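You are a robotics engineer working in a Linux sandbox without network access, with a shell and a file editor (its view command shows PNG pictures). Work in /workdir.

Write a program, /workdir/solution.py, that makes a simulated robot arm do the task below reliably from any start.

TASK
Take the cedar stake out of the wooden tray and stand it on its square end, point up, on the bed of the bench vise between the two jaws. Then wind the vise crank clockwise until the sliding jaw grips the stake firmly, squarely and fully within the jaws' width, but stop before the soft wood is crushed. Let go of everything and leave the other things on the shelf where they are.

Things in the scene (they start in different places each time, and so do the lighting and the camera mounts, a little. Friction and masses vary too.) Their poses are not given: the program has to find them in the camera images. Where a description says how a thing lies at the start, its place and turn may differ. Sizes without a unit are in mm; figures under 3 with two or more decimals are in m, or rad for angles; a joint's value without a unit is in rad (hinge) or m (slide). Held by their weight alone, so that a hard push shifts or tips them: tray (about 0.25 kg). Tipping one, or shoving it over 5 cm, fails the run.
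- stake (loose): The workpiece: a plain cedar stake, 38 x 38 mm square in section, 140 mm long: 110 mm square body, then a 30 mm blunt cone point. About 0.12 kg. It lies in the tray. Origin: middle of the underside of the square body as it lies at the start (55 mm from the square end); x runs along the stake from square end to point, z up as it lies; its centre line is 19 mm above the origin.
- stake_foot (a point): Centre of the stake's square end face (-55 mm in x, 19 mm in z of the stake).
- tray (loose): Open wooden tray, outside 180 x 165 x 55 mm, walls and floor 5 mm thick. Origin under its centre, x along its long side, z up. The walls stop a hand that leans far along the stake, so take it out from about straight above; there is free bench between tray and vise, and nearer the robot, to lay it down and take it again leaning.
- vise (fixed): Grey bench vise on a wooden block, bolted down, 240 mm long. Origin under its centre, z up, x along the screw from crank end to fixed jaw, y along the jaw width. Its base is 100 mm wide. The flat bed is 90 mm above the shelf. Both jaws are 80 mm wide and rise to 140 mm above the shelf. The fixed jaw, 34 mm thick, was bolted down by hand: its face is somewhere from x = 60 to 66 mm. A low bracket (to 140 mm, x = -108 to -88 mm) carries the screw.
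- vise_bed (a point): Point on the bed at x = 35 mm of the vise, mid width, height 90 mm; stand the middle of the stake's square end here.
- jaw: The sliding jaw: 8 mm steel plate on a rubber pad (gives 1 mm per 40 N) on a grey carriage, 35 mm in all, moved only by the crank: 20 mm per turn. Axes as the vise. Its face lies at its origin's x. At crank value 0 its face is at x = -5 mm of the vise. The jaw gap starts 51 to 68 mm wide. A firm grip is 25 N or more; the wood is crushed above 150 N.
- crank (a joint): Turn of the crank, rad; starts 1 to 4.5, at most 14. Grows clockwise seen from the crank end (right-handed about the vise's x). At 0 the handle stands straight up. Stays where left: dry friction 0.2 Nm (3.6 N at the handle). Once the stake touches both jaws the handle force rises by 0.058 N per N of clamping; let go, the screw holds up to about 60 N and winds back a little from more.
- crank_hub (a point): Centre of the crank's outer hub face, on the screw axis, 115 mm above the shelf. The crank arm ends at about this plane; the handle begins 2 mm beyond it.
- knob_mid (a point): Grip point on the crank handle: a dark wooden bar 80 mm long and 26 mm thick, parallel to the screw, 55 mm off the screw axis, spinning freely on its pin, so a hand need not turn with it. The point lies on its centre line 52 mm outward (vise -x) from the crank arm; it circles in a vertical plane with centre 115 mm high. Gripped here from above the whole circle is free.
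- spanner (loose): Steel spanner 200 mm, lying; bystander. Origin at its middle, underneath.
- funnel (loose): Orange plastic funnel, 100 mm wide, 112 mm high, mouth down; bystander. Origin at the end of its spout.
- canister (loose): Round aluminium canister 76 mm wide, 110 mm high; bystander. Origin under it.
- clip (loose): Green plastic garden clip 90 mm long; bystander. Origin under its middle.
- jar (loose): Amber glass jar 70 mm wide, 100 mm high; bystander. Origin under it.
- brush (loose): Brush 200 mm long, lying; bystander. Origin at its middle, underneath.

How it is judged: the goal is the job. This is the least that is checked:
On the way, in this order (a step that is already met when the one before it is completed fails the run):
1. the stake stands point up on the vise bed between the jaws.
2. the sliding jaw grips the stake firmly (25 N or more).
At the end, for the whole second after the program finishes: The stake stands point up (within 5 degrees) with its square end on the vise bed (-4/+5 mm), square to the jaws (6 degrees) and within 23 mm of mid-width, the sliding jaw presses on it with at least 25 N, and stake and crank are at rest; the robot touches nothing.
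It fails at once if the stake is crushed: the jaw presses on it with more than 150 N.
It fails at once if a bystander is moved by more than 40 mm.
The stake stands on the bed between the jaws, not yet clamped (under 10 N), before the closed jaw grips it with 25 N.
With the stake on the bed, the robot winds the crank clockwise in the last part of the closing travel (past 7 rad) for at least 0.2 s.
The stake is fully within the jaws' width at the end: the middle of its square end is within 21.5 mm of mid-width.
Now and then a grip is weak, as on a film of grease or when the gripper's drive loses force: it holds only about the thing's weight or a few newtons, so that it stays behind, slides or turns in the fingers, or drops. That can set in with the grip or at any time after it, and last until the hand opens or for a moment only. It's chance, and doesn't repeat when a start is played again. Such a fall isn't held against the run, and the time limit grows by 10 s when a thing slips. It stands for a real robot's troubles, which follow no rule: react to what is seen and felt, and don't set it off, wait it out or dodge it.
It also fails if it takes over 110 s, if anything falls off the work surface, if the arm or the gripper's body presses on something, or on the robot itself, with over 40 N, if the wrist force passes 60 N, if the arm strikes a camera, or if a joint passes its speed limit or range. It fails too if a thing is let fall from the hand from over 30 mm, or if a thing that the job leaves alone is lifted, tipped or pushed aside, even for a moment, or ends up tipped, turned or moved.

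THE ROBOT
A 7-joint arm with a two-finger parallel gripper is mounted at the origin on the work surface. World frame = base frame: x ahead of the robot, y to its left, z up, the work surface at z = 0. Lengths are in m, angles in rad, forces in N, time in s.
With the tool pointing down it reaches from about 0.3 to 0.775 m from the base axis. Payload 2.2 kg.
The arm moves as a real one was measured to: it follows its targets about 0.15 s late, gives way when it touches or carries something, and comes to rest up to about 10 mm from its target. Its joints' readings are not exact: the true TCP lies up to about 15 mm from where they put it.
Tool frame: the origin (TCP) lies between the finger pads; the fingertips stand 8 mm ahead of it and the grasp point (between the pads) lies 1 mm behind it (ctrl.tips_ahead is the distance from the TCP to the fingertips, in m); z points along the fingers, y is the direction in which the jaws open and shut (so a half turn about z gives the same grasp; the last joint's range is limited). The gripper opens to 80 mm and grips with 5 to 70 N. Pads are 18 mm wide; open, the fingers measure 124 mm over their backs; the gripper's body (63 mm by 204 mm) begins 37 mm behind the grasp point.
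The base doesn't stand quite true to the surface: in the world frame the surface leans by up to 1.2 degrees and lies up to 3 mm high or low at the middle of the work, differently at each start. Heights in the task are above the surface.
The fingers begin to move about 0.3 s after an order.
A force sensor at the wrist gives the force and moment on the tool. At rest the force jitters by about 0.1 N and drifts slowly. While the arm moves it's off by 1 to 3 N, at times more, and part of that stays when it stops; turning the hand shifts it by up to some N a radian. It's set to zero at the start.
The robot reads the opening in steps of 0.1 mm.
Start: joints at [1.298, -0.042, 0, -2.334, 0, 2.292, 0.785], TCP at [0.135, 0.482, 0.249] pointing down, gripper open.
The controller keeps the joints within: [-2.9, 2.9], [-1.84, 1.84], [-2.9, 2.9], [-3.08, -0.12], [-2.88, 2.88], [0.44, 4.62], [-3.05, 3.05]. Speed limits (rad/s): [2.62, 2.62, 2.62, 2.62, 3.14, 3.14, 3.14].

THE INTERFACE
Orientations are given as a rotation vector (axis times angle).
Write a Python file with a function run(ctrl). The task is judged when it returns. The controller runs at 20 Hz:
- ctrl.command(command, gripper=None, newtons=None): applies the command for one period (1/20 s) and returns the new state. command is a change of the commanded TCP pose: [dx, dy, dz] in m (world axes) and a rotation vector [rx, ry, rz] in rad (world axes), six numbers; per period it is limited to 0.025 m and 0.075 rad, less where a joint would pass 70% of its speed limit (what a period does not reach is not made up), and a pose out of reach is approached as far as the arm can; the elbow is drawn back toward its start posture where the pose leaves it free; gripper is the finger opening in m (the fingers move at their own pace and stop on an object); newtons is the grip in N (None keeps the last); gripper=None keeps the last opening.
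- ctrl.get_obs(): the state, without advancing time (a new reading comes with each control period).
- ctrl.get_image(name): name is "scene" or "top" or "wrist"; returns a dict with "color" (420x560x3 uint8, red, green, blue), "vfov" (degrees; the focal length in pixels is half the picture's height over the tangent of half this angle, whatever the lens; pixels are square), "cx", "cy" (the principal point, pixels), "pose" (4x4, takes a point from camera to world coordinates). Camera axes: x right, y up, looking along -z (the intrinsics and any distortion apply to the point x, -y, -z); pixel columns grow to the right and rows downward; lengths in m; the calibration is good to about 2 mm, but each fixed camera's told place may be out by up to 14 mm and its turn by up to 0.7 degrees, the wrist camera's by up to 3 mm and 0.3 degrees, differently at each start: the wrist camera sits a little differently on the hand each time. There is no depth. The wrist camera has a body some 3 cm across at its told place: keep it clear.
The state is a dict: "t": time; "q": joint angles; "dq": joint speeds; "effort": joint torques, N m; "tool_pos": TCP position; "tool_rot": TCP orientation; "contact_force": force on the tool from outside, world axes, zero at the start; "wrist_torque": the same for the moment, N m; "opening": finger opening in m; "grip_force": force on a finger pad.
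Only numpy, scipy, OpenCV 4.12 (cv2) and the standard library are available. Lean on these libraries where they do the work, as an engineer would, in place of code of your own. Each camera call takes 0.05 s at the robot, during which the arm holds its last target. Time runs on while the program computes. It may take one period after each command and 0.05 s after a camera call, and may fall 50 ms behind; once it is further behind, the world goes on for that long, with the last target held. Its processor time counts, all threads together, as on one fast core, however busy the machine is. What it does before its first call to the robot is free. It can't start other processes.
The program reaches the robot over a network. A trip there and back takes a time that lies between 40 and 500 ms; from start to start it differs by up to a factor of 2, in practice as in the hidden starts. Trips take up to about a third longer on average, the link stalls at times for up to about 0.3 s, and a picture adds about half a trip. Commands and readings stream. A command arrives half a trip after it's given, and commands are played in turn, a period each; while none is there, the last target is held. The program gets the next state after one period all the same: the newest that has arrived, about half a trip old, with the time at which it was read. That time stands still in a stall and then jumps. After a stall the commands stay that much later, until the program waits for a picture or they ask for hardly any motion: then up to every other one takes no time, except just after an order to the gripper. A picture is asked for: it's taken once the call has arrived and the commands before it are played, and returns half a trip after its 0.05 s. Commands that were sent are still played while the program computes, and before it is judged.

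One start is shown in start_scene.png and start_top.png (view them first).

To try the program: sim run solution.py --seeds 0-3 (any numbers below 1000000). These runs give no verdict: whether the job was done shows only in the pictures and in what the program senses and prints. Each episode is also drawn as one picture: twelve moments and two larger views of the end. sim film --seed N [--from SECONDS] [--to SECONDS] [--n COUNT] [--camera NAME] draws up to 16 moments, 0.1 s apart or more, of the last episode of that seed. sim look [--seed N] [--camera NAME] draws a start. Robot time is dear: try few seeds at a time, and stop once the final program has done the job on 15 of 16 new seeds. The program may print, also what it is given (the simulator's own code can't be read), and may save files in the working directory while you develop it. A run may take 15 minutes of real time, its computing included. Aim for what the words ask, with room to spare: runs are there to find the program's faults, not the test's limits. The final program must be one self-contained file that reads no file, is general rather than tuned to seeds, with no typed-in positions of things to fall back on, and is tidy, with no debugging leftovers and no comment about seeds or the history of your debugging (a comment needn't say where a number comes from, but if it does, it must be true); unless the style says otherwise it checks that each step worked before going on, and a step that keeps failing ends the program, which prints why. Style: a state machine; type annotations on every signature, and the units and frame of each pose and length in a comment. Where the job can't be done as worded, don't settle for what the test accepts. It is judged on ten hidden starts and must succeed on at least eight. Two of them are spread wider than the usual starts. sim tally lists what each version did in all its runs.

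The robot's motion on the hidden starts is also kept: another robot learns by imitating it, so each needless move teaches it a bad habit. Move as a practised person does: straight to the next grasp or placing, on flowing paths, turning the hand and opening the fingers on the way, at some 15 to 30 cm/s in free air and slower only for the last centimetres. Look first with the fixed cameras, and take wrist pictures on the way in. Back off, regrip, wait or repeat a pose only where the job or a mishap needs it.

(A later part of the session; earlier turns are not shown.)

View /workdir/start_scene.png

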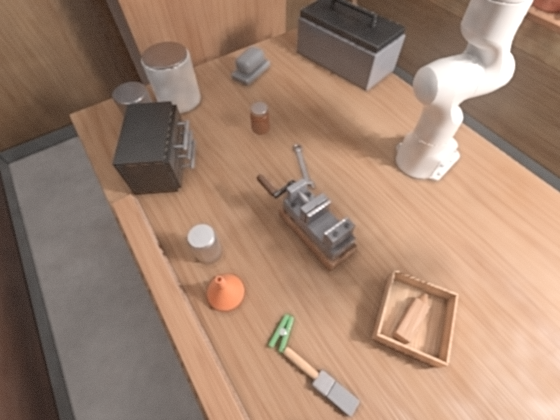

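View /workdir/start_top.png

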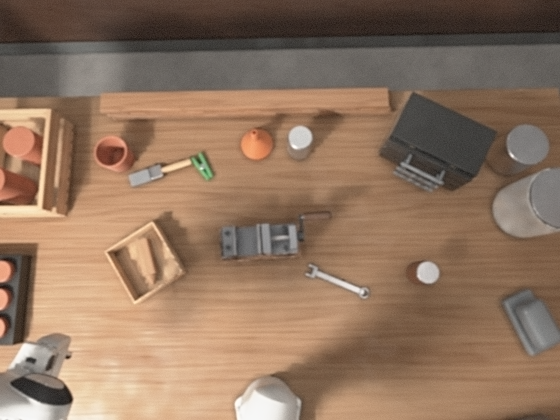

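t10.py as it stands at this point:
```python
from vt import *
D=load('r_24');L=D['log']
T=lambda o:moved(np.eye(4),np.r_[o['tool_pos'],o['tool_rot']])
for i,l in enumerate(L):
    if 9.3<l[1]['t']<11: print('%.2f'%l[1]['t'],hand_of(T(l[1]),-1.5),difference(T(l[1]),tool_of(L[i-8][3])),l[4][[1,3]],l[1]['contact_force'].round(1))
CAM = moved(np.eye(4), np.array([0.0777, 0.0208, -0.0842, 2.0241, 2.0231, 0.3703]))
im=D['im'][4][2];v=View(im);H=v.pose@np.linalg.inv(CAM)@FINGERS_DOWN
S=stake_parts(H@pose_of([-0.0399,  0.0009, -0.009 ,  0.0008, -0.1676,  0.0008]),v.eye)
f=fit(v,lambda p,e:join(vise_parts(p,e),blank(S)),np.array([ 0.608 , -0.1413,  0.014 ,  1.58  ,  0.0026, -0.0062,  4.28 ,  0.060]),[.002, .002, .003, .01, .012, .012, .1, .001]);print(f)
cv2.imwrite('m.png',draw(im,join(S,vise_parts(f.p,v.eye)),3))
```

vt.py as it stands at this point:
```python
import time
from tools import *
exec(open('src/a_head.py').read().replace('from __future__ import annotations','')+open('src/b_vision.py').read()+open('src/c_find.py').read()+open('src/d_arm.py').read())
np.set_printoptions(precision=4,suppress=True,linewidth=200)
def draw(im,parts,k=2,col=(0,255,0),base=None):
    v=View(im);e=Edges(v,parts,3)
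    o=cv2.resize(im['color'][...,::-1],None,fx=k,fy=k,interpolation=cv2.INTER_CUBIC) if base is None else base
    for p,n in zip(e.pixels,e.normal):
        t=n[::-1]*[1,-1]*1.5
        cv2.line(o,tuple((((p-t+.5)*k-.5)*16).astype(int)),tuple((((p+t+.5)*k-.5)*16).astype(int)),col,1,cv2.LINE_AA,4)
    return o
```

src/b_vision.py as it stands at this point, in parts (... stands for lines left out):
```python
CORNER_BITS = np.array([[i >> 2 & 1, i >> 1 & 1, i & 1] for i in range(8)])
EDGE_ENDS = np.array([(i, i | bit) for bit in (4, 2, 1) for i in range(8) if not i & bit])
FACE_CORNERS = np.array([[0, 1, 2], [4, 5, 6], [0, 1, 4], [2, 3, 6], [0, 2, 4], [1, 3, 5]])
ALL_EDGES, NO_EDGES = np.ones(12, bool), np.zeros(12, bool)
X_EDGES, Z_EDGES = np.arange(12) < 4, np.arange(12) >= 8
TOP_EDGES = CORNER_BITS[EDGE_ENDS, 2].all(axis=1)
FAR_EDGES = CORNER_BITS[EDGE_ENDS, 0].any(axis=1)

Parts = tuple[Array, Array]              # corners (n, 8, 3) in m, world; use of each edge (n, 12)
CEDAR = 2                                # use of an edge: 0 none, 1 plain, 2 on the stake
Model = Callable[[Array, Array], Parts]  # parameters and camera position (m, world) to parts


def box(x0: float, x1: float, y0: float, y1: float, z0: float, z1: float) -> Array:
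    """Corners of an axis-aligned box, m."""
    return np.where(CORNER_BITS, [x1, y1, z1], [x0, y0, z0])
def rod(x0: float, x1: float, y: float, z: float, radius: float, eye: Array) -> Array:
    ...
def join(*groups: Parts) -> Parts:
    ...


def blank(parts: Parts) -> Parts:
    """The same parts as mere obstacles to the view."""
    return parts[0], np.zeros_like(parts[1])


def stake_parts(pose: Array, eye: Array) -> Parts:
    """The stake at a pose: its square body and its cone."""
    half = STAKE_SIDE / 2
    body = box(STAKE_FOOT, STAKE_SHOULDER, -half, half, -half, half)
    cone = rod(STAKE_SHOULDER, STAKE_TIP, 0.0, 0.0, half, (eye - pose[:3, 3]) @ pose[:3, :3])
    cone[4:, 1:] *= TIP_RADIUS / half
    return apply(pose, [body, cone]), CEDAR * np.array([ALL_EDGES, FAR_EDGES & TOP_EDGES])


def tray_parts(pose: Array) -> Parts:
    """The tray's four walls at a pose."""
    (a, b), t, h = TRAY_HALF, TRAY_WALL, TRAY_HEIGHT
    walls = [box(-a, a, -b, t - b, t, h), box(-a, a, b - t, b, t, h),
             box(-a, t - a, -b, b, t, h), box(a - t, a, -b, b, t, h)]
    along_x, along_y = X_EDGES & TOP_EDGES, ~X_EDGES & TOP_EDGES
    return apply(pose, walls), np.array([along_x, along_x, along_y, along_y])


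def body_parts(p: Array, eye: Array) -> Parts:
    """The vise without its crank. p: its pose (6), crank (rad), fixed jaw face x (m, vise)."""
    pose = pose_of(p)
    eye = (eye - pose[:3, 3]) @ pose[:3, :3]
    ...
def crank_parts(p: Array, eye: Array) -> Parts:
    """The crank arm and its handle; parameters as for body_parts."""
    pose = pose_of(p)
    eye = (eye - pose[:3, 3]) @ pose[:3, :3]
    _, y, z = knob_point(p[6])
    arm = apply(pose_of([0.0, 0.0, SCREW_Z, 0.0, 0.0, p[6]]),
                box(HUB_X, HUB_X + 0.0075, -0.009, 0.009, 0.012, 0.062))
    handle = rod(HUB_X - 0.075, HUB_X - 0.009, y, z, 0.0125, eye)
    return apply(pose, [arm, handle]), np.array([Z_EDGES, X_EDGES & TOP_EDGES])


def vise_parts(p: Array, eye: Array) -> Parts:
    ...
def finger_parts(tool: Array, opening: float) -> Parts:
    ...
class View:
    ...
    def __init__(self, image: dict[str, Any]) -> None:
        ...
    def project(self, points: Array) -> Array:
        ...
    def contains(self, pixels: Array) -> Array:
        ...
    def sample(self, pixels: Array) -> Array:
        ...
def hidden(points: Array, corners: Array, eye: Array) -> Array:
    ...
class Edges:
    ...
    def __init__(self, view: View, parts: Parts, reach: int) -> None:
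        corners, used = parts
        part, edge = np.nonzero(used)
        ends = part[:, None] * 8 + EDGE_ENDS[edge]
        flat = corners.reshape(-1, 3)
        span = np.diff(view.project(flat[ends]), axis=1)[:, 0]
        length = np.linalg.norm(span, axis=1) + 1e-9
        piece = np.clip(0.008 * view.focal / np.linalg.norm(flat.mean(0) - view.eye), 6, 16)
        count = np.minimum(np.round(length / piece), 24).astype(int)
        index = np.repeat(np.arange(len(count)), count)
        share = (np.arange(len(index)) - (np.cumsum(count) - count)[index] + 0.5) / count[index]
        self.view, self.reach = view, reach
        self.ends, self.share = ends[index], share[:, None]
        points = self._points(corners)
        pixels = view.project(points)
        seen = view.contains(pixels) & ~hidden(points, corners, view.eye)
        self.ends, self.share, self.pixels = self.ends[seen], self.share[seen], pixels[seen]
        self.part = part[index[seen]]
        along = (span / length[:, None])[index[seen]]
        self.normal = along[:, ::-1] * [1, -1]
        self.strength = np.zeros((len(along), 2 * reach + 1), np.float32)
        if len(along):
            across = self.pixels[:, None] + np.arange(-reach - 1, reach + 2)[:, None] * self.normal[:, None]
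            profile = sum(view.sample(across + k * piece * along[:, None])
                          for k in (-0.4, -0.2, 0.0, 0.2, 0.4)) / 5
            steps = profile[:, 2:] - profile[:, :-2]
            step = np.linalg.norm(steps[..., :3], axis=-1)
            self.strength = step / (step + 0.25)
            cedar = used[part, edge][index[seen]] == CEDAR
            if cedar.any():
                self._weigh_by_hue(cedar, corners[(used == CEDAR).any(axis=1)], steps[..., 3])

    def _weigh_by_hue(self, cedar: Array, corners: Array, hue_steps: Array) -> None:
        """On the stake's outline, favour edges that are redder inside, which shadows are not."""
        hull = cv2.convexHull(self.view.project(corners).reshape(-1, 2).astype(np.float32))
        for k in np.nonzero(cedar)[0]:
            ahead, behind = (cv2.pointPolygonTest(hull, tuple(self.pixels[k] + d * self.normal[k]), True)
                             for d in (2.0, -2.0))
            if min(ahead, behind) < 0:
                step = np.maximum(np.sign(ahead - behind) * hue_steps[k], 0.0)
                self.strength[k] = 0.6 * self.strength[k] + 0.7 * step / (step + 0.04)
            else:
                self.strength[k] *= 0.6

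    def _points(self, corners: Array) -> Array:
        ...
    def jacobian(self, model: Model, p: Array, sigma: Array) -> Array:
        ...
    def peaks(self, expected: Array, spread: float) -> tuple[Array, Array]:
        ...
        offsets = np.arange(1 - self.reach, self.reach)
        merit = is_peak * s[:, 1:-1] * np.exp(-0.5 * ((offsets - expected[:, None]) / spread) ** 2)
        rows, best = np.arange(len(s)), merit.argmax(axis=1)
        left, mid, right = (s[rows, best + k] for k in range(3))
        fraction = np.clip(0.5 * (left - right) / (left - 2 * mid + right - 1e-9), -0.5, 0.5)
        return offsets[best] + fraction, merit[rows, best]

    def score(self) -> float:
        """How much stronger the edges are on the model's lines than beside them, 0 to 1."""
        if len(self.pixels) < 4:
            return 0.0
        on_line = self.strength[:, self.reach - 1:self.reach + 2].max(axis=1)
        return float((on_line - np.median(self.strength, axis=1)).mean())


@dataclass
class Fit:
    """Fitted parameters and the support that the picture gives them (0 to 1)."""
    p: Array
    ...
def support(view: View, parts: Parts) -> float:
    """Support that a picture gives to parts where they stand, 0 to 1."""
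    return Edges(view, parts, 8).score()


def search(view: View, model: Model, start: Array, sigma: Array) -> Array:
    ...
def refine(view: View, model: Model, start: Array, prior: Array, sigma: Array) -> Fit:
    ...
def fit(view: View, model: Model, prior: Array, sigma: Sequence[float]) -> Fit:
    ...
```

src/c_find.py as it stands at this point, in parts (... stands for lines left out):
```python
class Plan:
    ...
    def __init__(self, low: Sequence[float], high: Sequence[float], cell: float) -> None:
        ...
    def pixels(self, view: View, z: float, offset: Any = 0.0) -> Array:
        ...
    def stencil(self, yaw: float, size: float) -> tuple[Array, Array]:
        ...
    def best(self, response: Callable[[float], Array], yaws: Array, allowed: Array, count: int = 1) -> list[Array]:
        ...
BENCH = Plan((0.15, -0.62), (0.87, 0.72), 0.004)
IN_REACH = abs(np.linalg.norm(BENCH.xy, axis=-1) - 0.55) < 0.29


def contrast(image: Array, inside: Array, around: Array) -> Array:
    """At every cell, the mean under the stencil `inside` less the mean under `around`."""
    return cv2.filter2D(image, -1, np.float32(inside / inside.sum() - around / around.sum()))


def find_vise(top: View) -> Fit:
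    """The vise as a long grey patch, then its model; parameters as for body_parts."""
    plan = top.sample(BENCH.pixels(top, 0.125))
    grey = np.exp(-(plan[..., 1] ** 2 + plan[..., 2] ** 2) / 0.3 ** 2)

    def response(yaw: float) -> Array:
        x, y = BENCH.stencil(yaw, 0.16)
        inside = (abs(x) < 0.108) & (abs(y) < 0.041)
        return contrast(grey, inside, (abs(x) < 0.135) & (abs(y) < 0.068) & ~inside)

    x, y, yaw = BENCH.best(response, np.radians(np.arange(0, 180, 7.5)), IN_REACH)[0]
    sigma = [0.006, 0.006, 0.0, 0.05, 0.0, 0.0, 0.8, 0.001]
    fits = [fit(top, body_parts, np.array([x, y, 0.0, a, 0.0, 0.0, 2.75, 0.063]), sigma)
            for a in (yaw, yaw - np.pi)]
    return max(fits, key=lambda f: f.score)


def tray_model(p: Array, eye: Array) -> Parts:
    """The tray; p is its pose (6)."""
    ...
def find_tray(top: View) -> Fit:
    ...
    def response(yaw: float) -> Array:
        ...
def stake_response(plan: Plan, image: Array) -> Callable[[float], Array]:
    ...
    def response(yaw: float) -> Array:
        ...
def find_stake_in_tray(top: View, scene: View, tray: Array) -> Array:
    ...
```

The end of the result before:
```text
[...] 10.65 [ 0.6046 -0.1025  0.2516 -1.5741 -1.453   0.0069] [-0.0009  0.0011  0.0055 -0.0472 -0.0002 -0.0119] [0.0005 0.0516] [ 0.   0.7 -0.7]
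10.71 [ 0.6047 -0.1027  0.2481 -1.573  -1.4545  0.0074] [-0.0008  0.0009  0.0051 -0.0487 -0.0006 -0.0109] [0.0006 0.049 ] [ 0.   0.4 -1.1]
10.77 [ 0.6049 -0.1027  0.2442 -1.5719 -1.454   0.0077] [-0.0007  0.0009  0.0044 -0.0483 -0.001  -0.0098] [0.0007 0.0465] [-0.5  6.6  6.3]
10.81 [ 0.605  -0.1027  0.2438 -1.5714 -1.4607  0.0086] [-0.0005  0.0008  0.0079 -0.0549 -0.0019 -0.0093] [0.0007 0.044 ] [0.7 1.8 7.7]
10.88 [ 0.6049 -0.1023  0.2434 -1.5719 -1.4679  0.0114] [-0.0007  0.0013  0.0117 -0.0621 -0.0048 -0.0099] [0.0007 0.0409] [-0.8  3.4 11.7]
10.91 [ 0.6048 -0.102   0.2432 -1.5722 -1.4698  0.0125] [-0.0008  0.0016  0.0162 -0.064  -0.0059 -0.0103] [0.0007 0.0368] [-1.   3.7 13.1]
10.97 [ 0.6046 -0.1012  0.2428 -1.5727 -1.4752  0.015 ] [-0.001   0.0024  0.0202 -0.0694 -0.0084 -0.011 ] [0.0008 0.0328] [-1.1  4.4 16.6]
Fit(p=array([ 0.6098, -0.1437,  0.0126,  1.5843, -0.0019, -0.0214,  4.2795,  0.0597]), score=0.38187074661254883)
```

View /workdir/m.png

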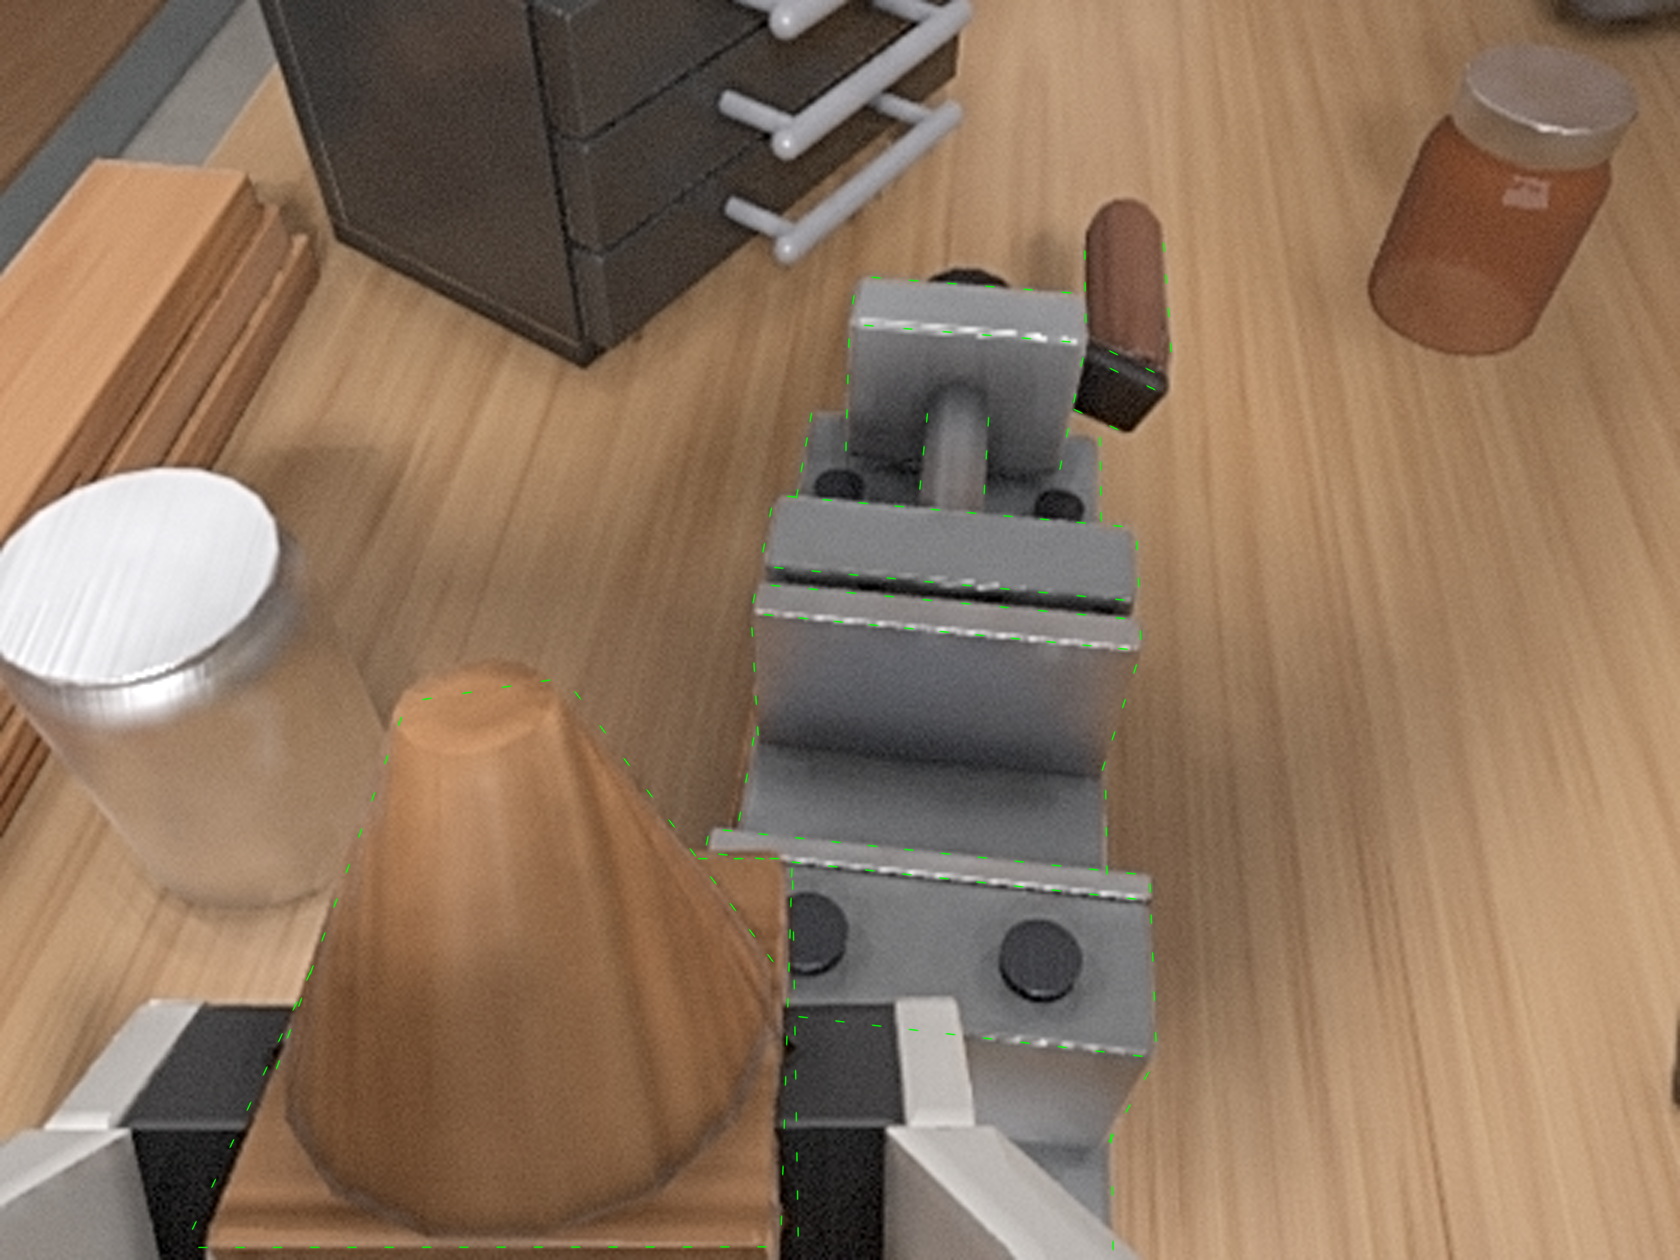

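```bash
cd /workdir; python3 - <<'E'
s=open('src/b_vision.py').read()
a=s.index("def stake_parts");b=s.index("def tray_parts")
s=s[:a]+'''def stake_parts(pose: Array, eye: Array) -> Parts:
    """The stake at a pose: its square body, the outline of its cone and the rim of its tip."""
    half = G['h']  # the corners are slightly rounded
    body = box(STAKE_FOOT, STAKE_SHOULDER, -half, half, -half, half)
    eye = (eye - pose[:3, 3]) @ pose[:3, :3]
    slope = (G['r1'] - G['r0']) / (G['t'] - STAKE_SHOULDER)
    toward = np.clip((G['r0'] + slope * (eye[0] - STAKE_SHOULDER)) / np.hypot(*eye[1:]), -0.9, 0.9)
    across = np.sqrt(1 - toward ** 2)
    cone = box(STAKE_SHOULDER, G['t'], -across, across, toward - 0.01, toward + 0.01)
    cone[:, 1:] *= np.repeat([G['r0'], G['r1']], 4)[:, None]
    tip = box(G['t'] - 2e-4, G['t'], -0.002, 0.002, -0.96 * G['r1'], 0.96 * G['r1'])
    facing = pose_of([0.0, 0.0, 0.0, 0.0, 0.0, np.arctan2(-eye[1], eye[2])])
    uses = [ALL_EDGES, X_EDGES & TOP_EDGES, FAR_EDGES & ~X_EDGES & ~Z_EDGES]
    return apply(pose, [body, *apply(facing, [cone, tip])]), CEDAR * np.array(uses)
G=dict(h=.0187,r0=.0187,r1=.005,t=.085)

'''+s[b:]
s=s.replace("CEDAR = 2                                # use of an edge: 0 none, 1 plain, 2 on the stake","CEDAR, HANDLE = 2, 3  # use of an edge: 0 none, 1 plain, or on one of the two reddish things")
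s=s.replace('''            cedar = used[part, edge][index[seen]] == CEDAR
            if cedar.any():
                self._weigh_by_hue(cedar, corners[(used == CEDAR).any(axis=1)], steps[..., 3])
''','''            for thing in (CEDAR, HANDLE):
                chosen = used[part, edge][index[seen]] == thing
                if chosen.any():
                    self._weigh_by_hue(chosen, corners[(used == thing).any(axis=1)], steps[..., 3])
''').replace("self, cedar: Array, corners","self, chosen: Array, corners").replace("np.nonzero(cedar)","np.nonzero(chosen)").replace("On the stake's outline","On a reddish thing's outline")
s=s.replace("np.array([Z_EDGES, X_EDGES & TOP_EDGES])","np.array([Z_EDGES, HANDLE * (X_EDGES & TOP_EDGES)])")
s=s.replace('''    def score(self) -> float:
        """How much stronger the edges are on the model's lines than beside them, 0 to 1."""
        if len(self.pixels) < 4:
            return 0.0
        on_line = self.strength[:, self.reach - 1:self.reach + 2].max(axis=1)
        return float((on_line - np.median(self.strength, axis=1)).mean())
''','''    def gains(self) -> Array:
        """For each piece, how much stronger the edge is on the model's line than beside it."""
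        on_line = self.strength[:, self.reach - 1:self.reach + 2].max(axis=1)
        return on_line - np.median(self.strength, axis=1)
''').replace('''    return Edges(view, parts, 8).score()
''','''    gains = Edges(view, parts, 8).gains()
    return float(gains.mean()) if len(gains) >= 4 else 0.0
''').replace("        self.part = part[index[seen]]\n","")
open('src/b_vision.py','w').write(s)
s=open('src/c_find.py').read()
s=s.replace('''def find_vise(top: View) -> Fit:''','''def scan_crank(sights: Sequence[tuple[View, Array]], angles: Array) -> float:
    """The crank angle best borne out by some pictures, each with its own vise parameters."""
    def evidence(angle: float) -> float:
        total = 0.0
        for view, p in sights:
            parts = join(blank(body_parts(p, view.eye)), crank_parts(np.r_[p[:6], angle], view.eye))
            total += float((Edges(view, parts, 8).gains() - 0.1).sum())
        return total
    return float(max(angles, key=evidence))


def find_vise(top: View, scene: View) -> Fit:''').replace('''            for a in (yaw, yaw - np.pi)]
    return max(fits, key=lambda f: f.score)
''','''            for a in (yaw, yaw - np.pi)]
    best = max(fits, key=lambda f: f.score)
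    aside = fit(scene, body_parts, best.p, [0.012, 0.012, 0.004, 0.015, 0.0, 0.0, 0.0, 0.0])
    best.p[6] = scan_crank([(top, best.p), (scene, aside.p)], np.arange(0.5, 5.1, 0.12))
    return best
''')
open('src/c_find.py','w').write(s)
E
cat > t10.py <<'E'
from vt import *
D=load('r_24');L=D['log']
CAM = moved(np.eye(4), np.array([0.0777, 0.0208, -0.0842, 2.0241, 2.0231, 0.3703]))
O=[];keys=list(G);g0=dict(G)
im=D['im'][2][2];v=View(im)
def m(q,e):
    G.update(zip(keys,q[6:]));return stake_parts(pose_of(q),e)
for im,p in ((D['im'][2][2],[ 0.5005,0.2724,0.0325,0.2368,-0.0105,0.0037]),(load('e_24')['im'][2][1],[0.4992, 0.2747, 0.0325, 0.235,-.01,0])):
    v=View(im);r=fit(v,m,np.r_[p,list(g0.values())],[.001,.001,.001,.01,.003,.003]+[.001]*4);print(r)
O.append(draw(im,m(r.p,v.eye)));G.update(g0)
for k in (3,4):
    im=D['im'][k][2];v=View(im);H=v.pose@np.linalg.inv(CAM)@FINGERS_DOWN;fp=finger_parts(H@FINGERS_DOWN,.038)
    h=fit(v,lambda p,e:join(stake_parts(H@pose_of(p),e),fp),np.array([-0.0399,0,-0.0123,0,-0.1457,0]),[.003,.002,.003,.005,.04,.005]);print(h)
    O.append(draw(im,join(stake_parts(H@pose_of(h.p),v.eye),fp)))
v=View(im);r=fit(v,lambda q,e:join(m(np.r_[params_of(H@pose_of(q)),q[6:]],e),fp),np.r_[h.p,list(g0.values())],[.001,.001,.001,.003,.02,.003,0,.001,.001,.001]);print(r);G.update(g0)
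cv2.imwrite('m2.png',grid(O,2));O=[]
for s in list(range(900,908))+list(range(20,32)):
    D=load(f'p_{s}');top,sc=View(D['top']),View(D['scene']);t=time.process_time();v=find_vise(top,sc);print(s,round(v.p[6],2),'%.2f'%(time.process_time()-t),end='; ')
    aside = fit(sc, body_parts, v.p, [0.012, 0.012, 0.004, 0.015, 0.0, 0.0, 0.0, 0.0]);row=[]
    for n,vw,p in (('top',top,v.p),('scene',sc,aside.p)):
        o=draw(D[n],vise_parts(p,vw.eye),3);b=vw.project(apply(pose_of(p),[-.11,0,.11])).astype(int)*3;row.append(o[b[1]-120:b[1]+120,b[0]-120:b[0]+120])
    O.append(np.hstack(row))
cv2.imwrite('m.png',grid(O,4))
E
python3 t10.py
```

View /workdir/m.png

View /workdir/m2.png

```text
Fit(p=array([ 0.5   ,  0.2723,  0.0326,  0.2362, -0.011 ,  0.0036,  0.0189,  0.0191,  0.0051,  0.0857]), score=0.39921504259109497)
Fit(p=array([ 0.4994,  0.275 ,  0.0331,  0.2424, -0.0104, -0.    ,  0.0189,  0.0193,  0.0053,  0.0861]), score=0.3576419949531555)
Fit(p=array([-0.0397,  0.0009, -0.0093,  0.002 , -0.1692,  0.001 ]), score=0.19356194138526917)
Fit(p=array([-0.0388,  0.0006, -0.01  ,  0.0013, -0.199 , -0.    ]), score=0.2683115303516388)
Fit(p=array([-0.0389,  0.0006, -0.0102,  0.0015, -0.2011, -0.0002,  0.0187,  0.0186,  0.0055,  0.0845]), score=0.27510175108909607)
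900 3.86 0.13; 901 3.74 0.13; 902 3.98 0.13; 903 1.34 0.13; 904 2.18 0.13; 905 2.42 0.13; 906 1.34 0.13; 907 1.34 0.13; 20 1.22 0.13; 21 3.5 0.13; 22 4.34 0.12; 23 4.7 0.13; 24 4.34 0.12; 25 2.18 0.12; 26 3.02 0.12; 27 3.98 0.12; 28 3.86 0.12; 29 2.54 0.13; 30 2.42 0.12; 31 3.38 0.12;
```

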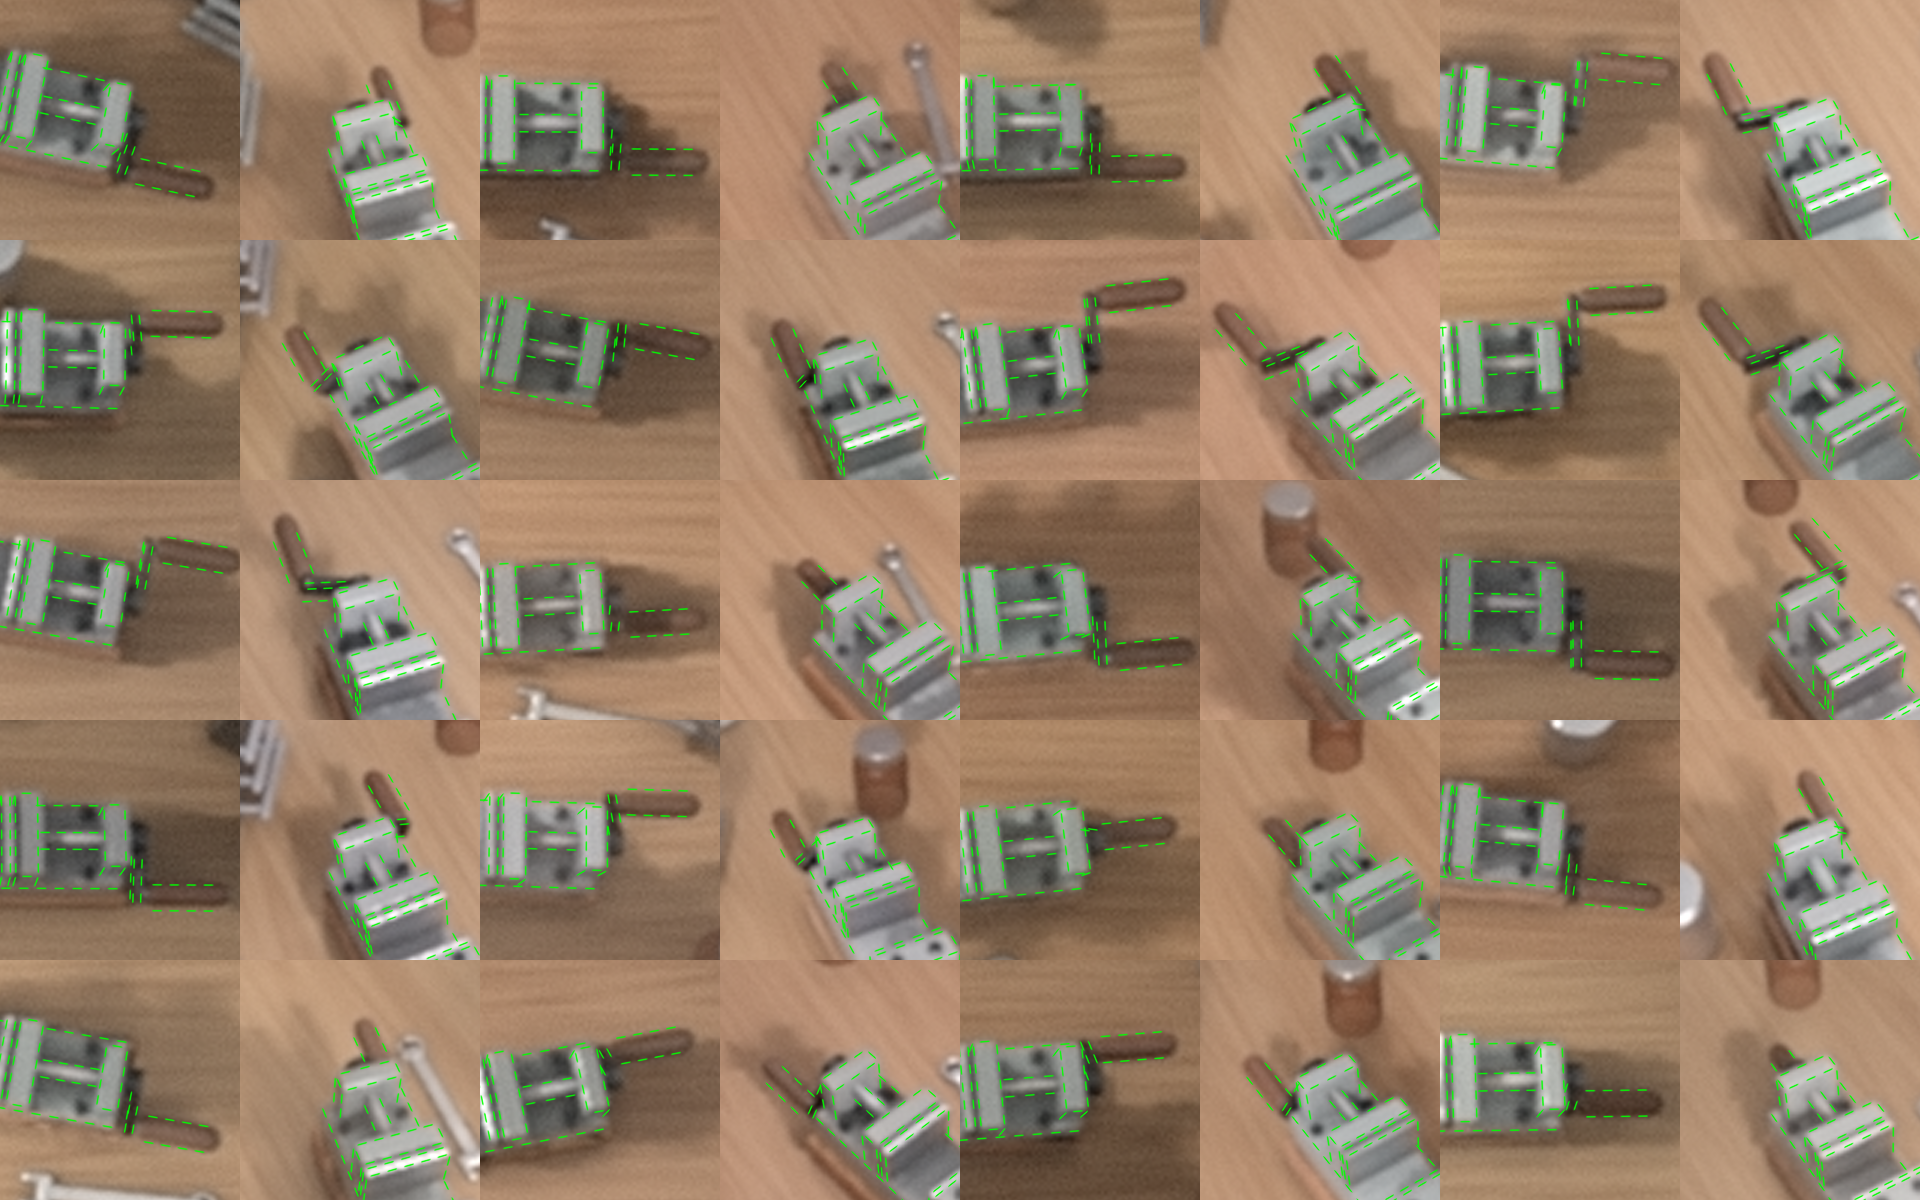

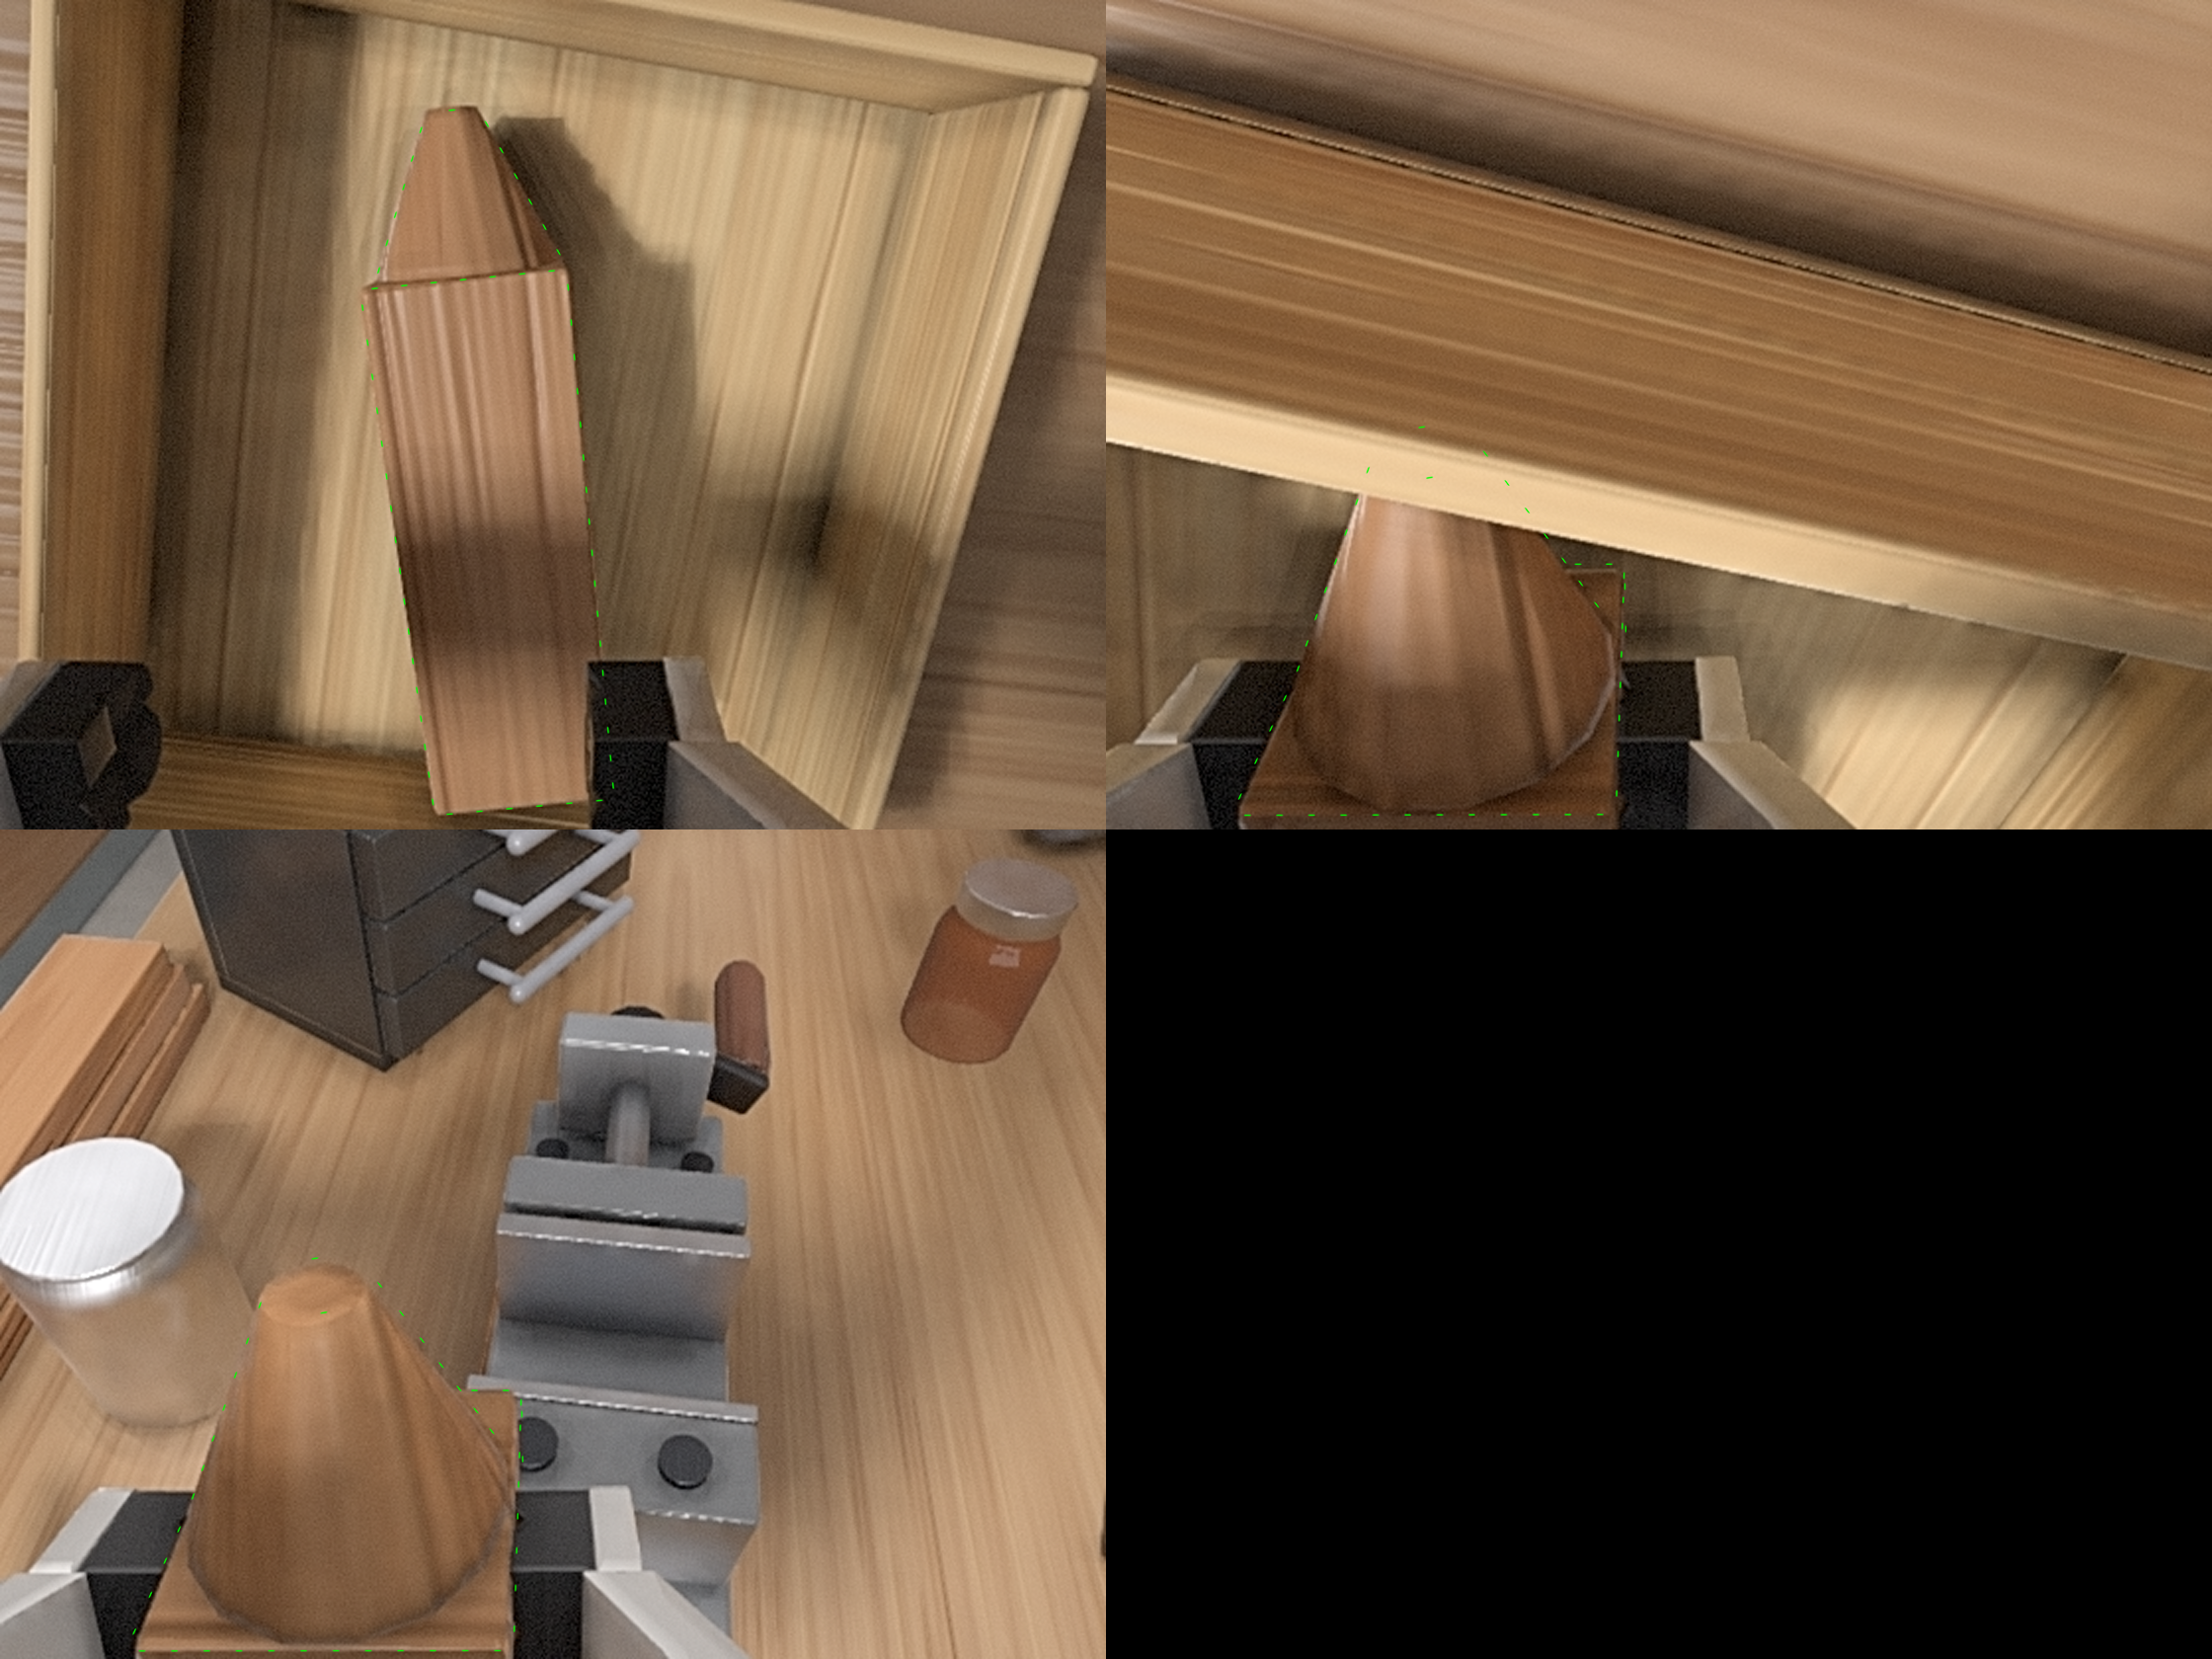

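```bash
cd /workdir; cat > t11.py <<'E'
from vt import *
D=load('r_24')
im=D['im'][3][2];g=im['color'].astype('f4').mean(2)
for name,y0,y1 in (('rim',226,337),('far',49,184)):
    xs=np.arange(5,555,5);ys=[]
    for x in xs:
        c=int(y0+(y1-y0)*x/560);d=abs(np.diff(cv2.GaussianBlur(g,(5,3),1)[c-7:c+8,x]));k=np.clip(d.argmax(),1,len(d)-2);ys.append(c-7+k+.5*(d[k-1]-d[k+1])/(d[k-1]-2*d[k]+d[k+1]))
    ys=np.array(ys);r=ys-np.polyval(np.polyfit(xs,ys,1),xs);print(name,r[::6].round(1))
CAM = moved(np.eye(4), np.array([0.0777, 0.0208, -0.0842, 2.0241, 2.0231, 0.3703]))
im=D['im'][4][2];v=View(im);H=v.pose@np.linalg.inv(CAM)@FINGERS_DOWN;fp=finger_parts(H@FINGERS_DOWN,.038)
m=lambda p,e:join(stake_parts(H@pose_of(p),e),fp);O=[]
G.update(h=.0188,r0=.019,r1=.0053,t=.085)
for z in (-.010,-.012,-.014,-.016):
    h=fit(v,m,np.array([-0.0399,0,z,0,-0.17,0]),[.003,.002,.001,.005,.04,.005]);print(h)
    O.append(draw(im,m(h.p,v.eye),4)[840:,200:1200])
cv2.imwrite('m.png',grid(O,2))
E
python3 t11.py
```

View /workdir/m.png

```text
rim [ 0.2  0.1 -0.  -0.1 -0.  -0.2 -0.1  0.   0.1  0.1 -0.   0.1  0.1  0.  -0.1 -0.   0.1 -0.3 -0.2]
far [-1.5  1.2 -1.5 -1.5  1.1  1.3 -1.4  1.1  1.2  1.3  1.2  1.3  1.5 -0.8 -0.7 -0.6 -0.4 -0.5 -0.4]
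Fit(p=array([-0.0394,  0.0007, -0.0102,  0.0016, -0.193 ,  0.    ]), score=0.27758634090423584)
Fit(p=array([-0.0393,  0.0008, -0.0113,  0.0007, -0.2075, -0.0013]), score=0.2777644991874695)
Fit(p=array([-0.0393,  0.0008, -0.0128,  0.0012, -0.2269, -0.0021]), score=0.27313682436943054)
Fit(p=array([-0.0385,  0.0008, -0.0152,  0.0016, -0.264 , -0.0018]), score=0.27741539478302)
```

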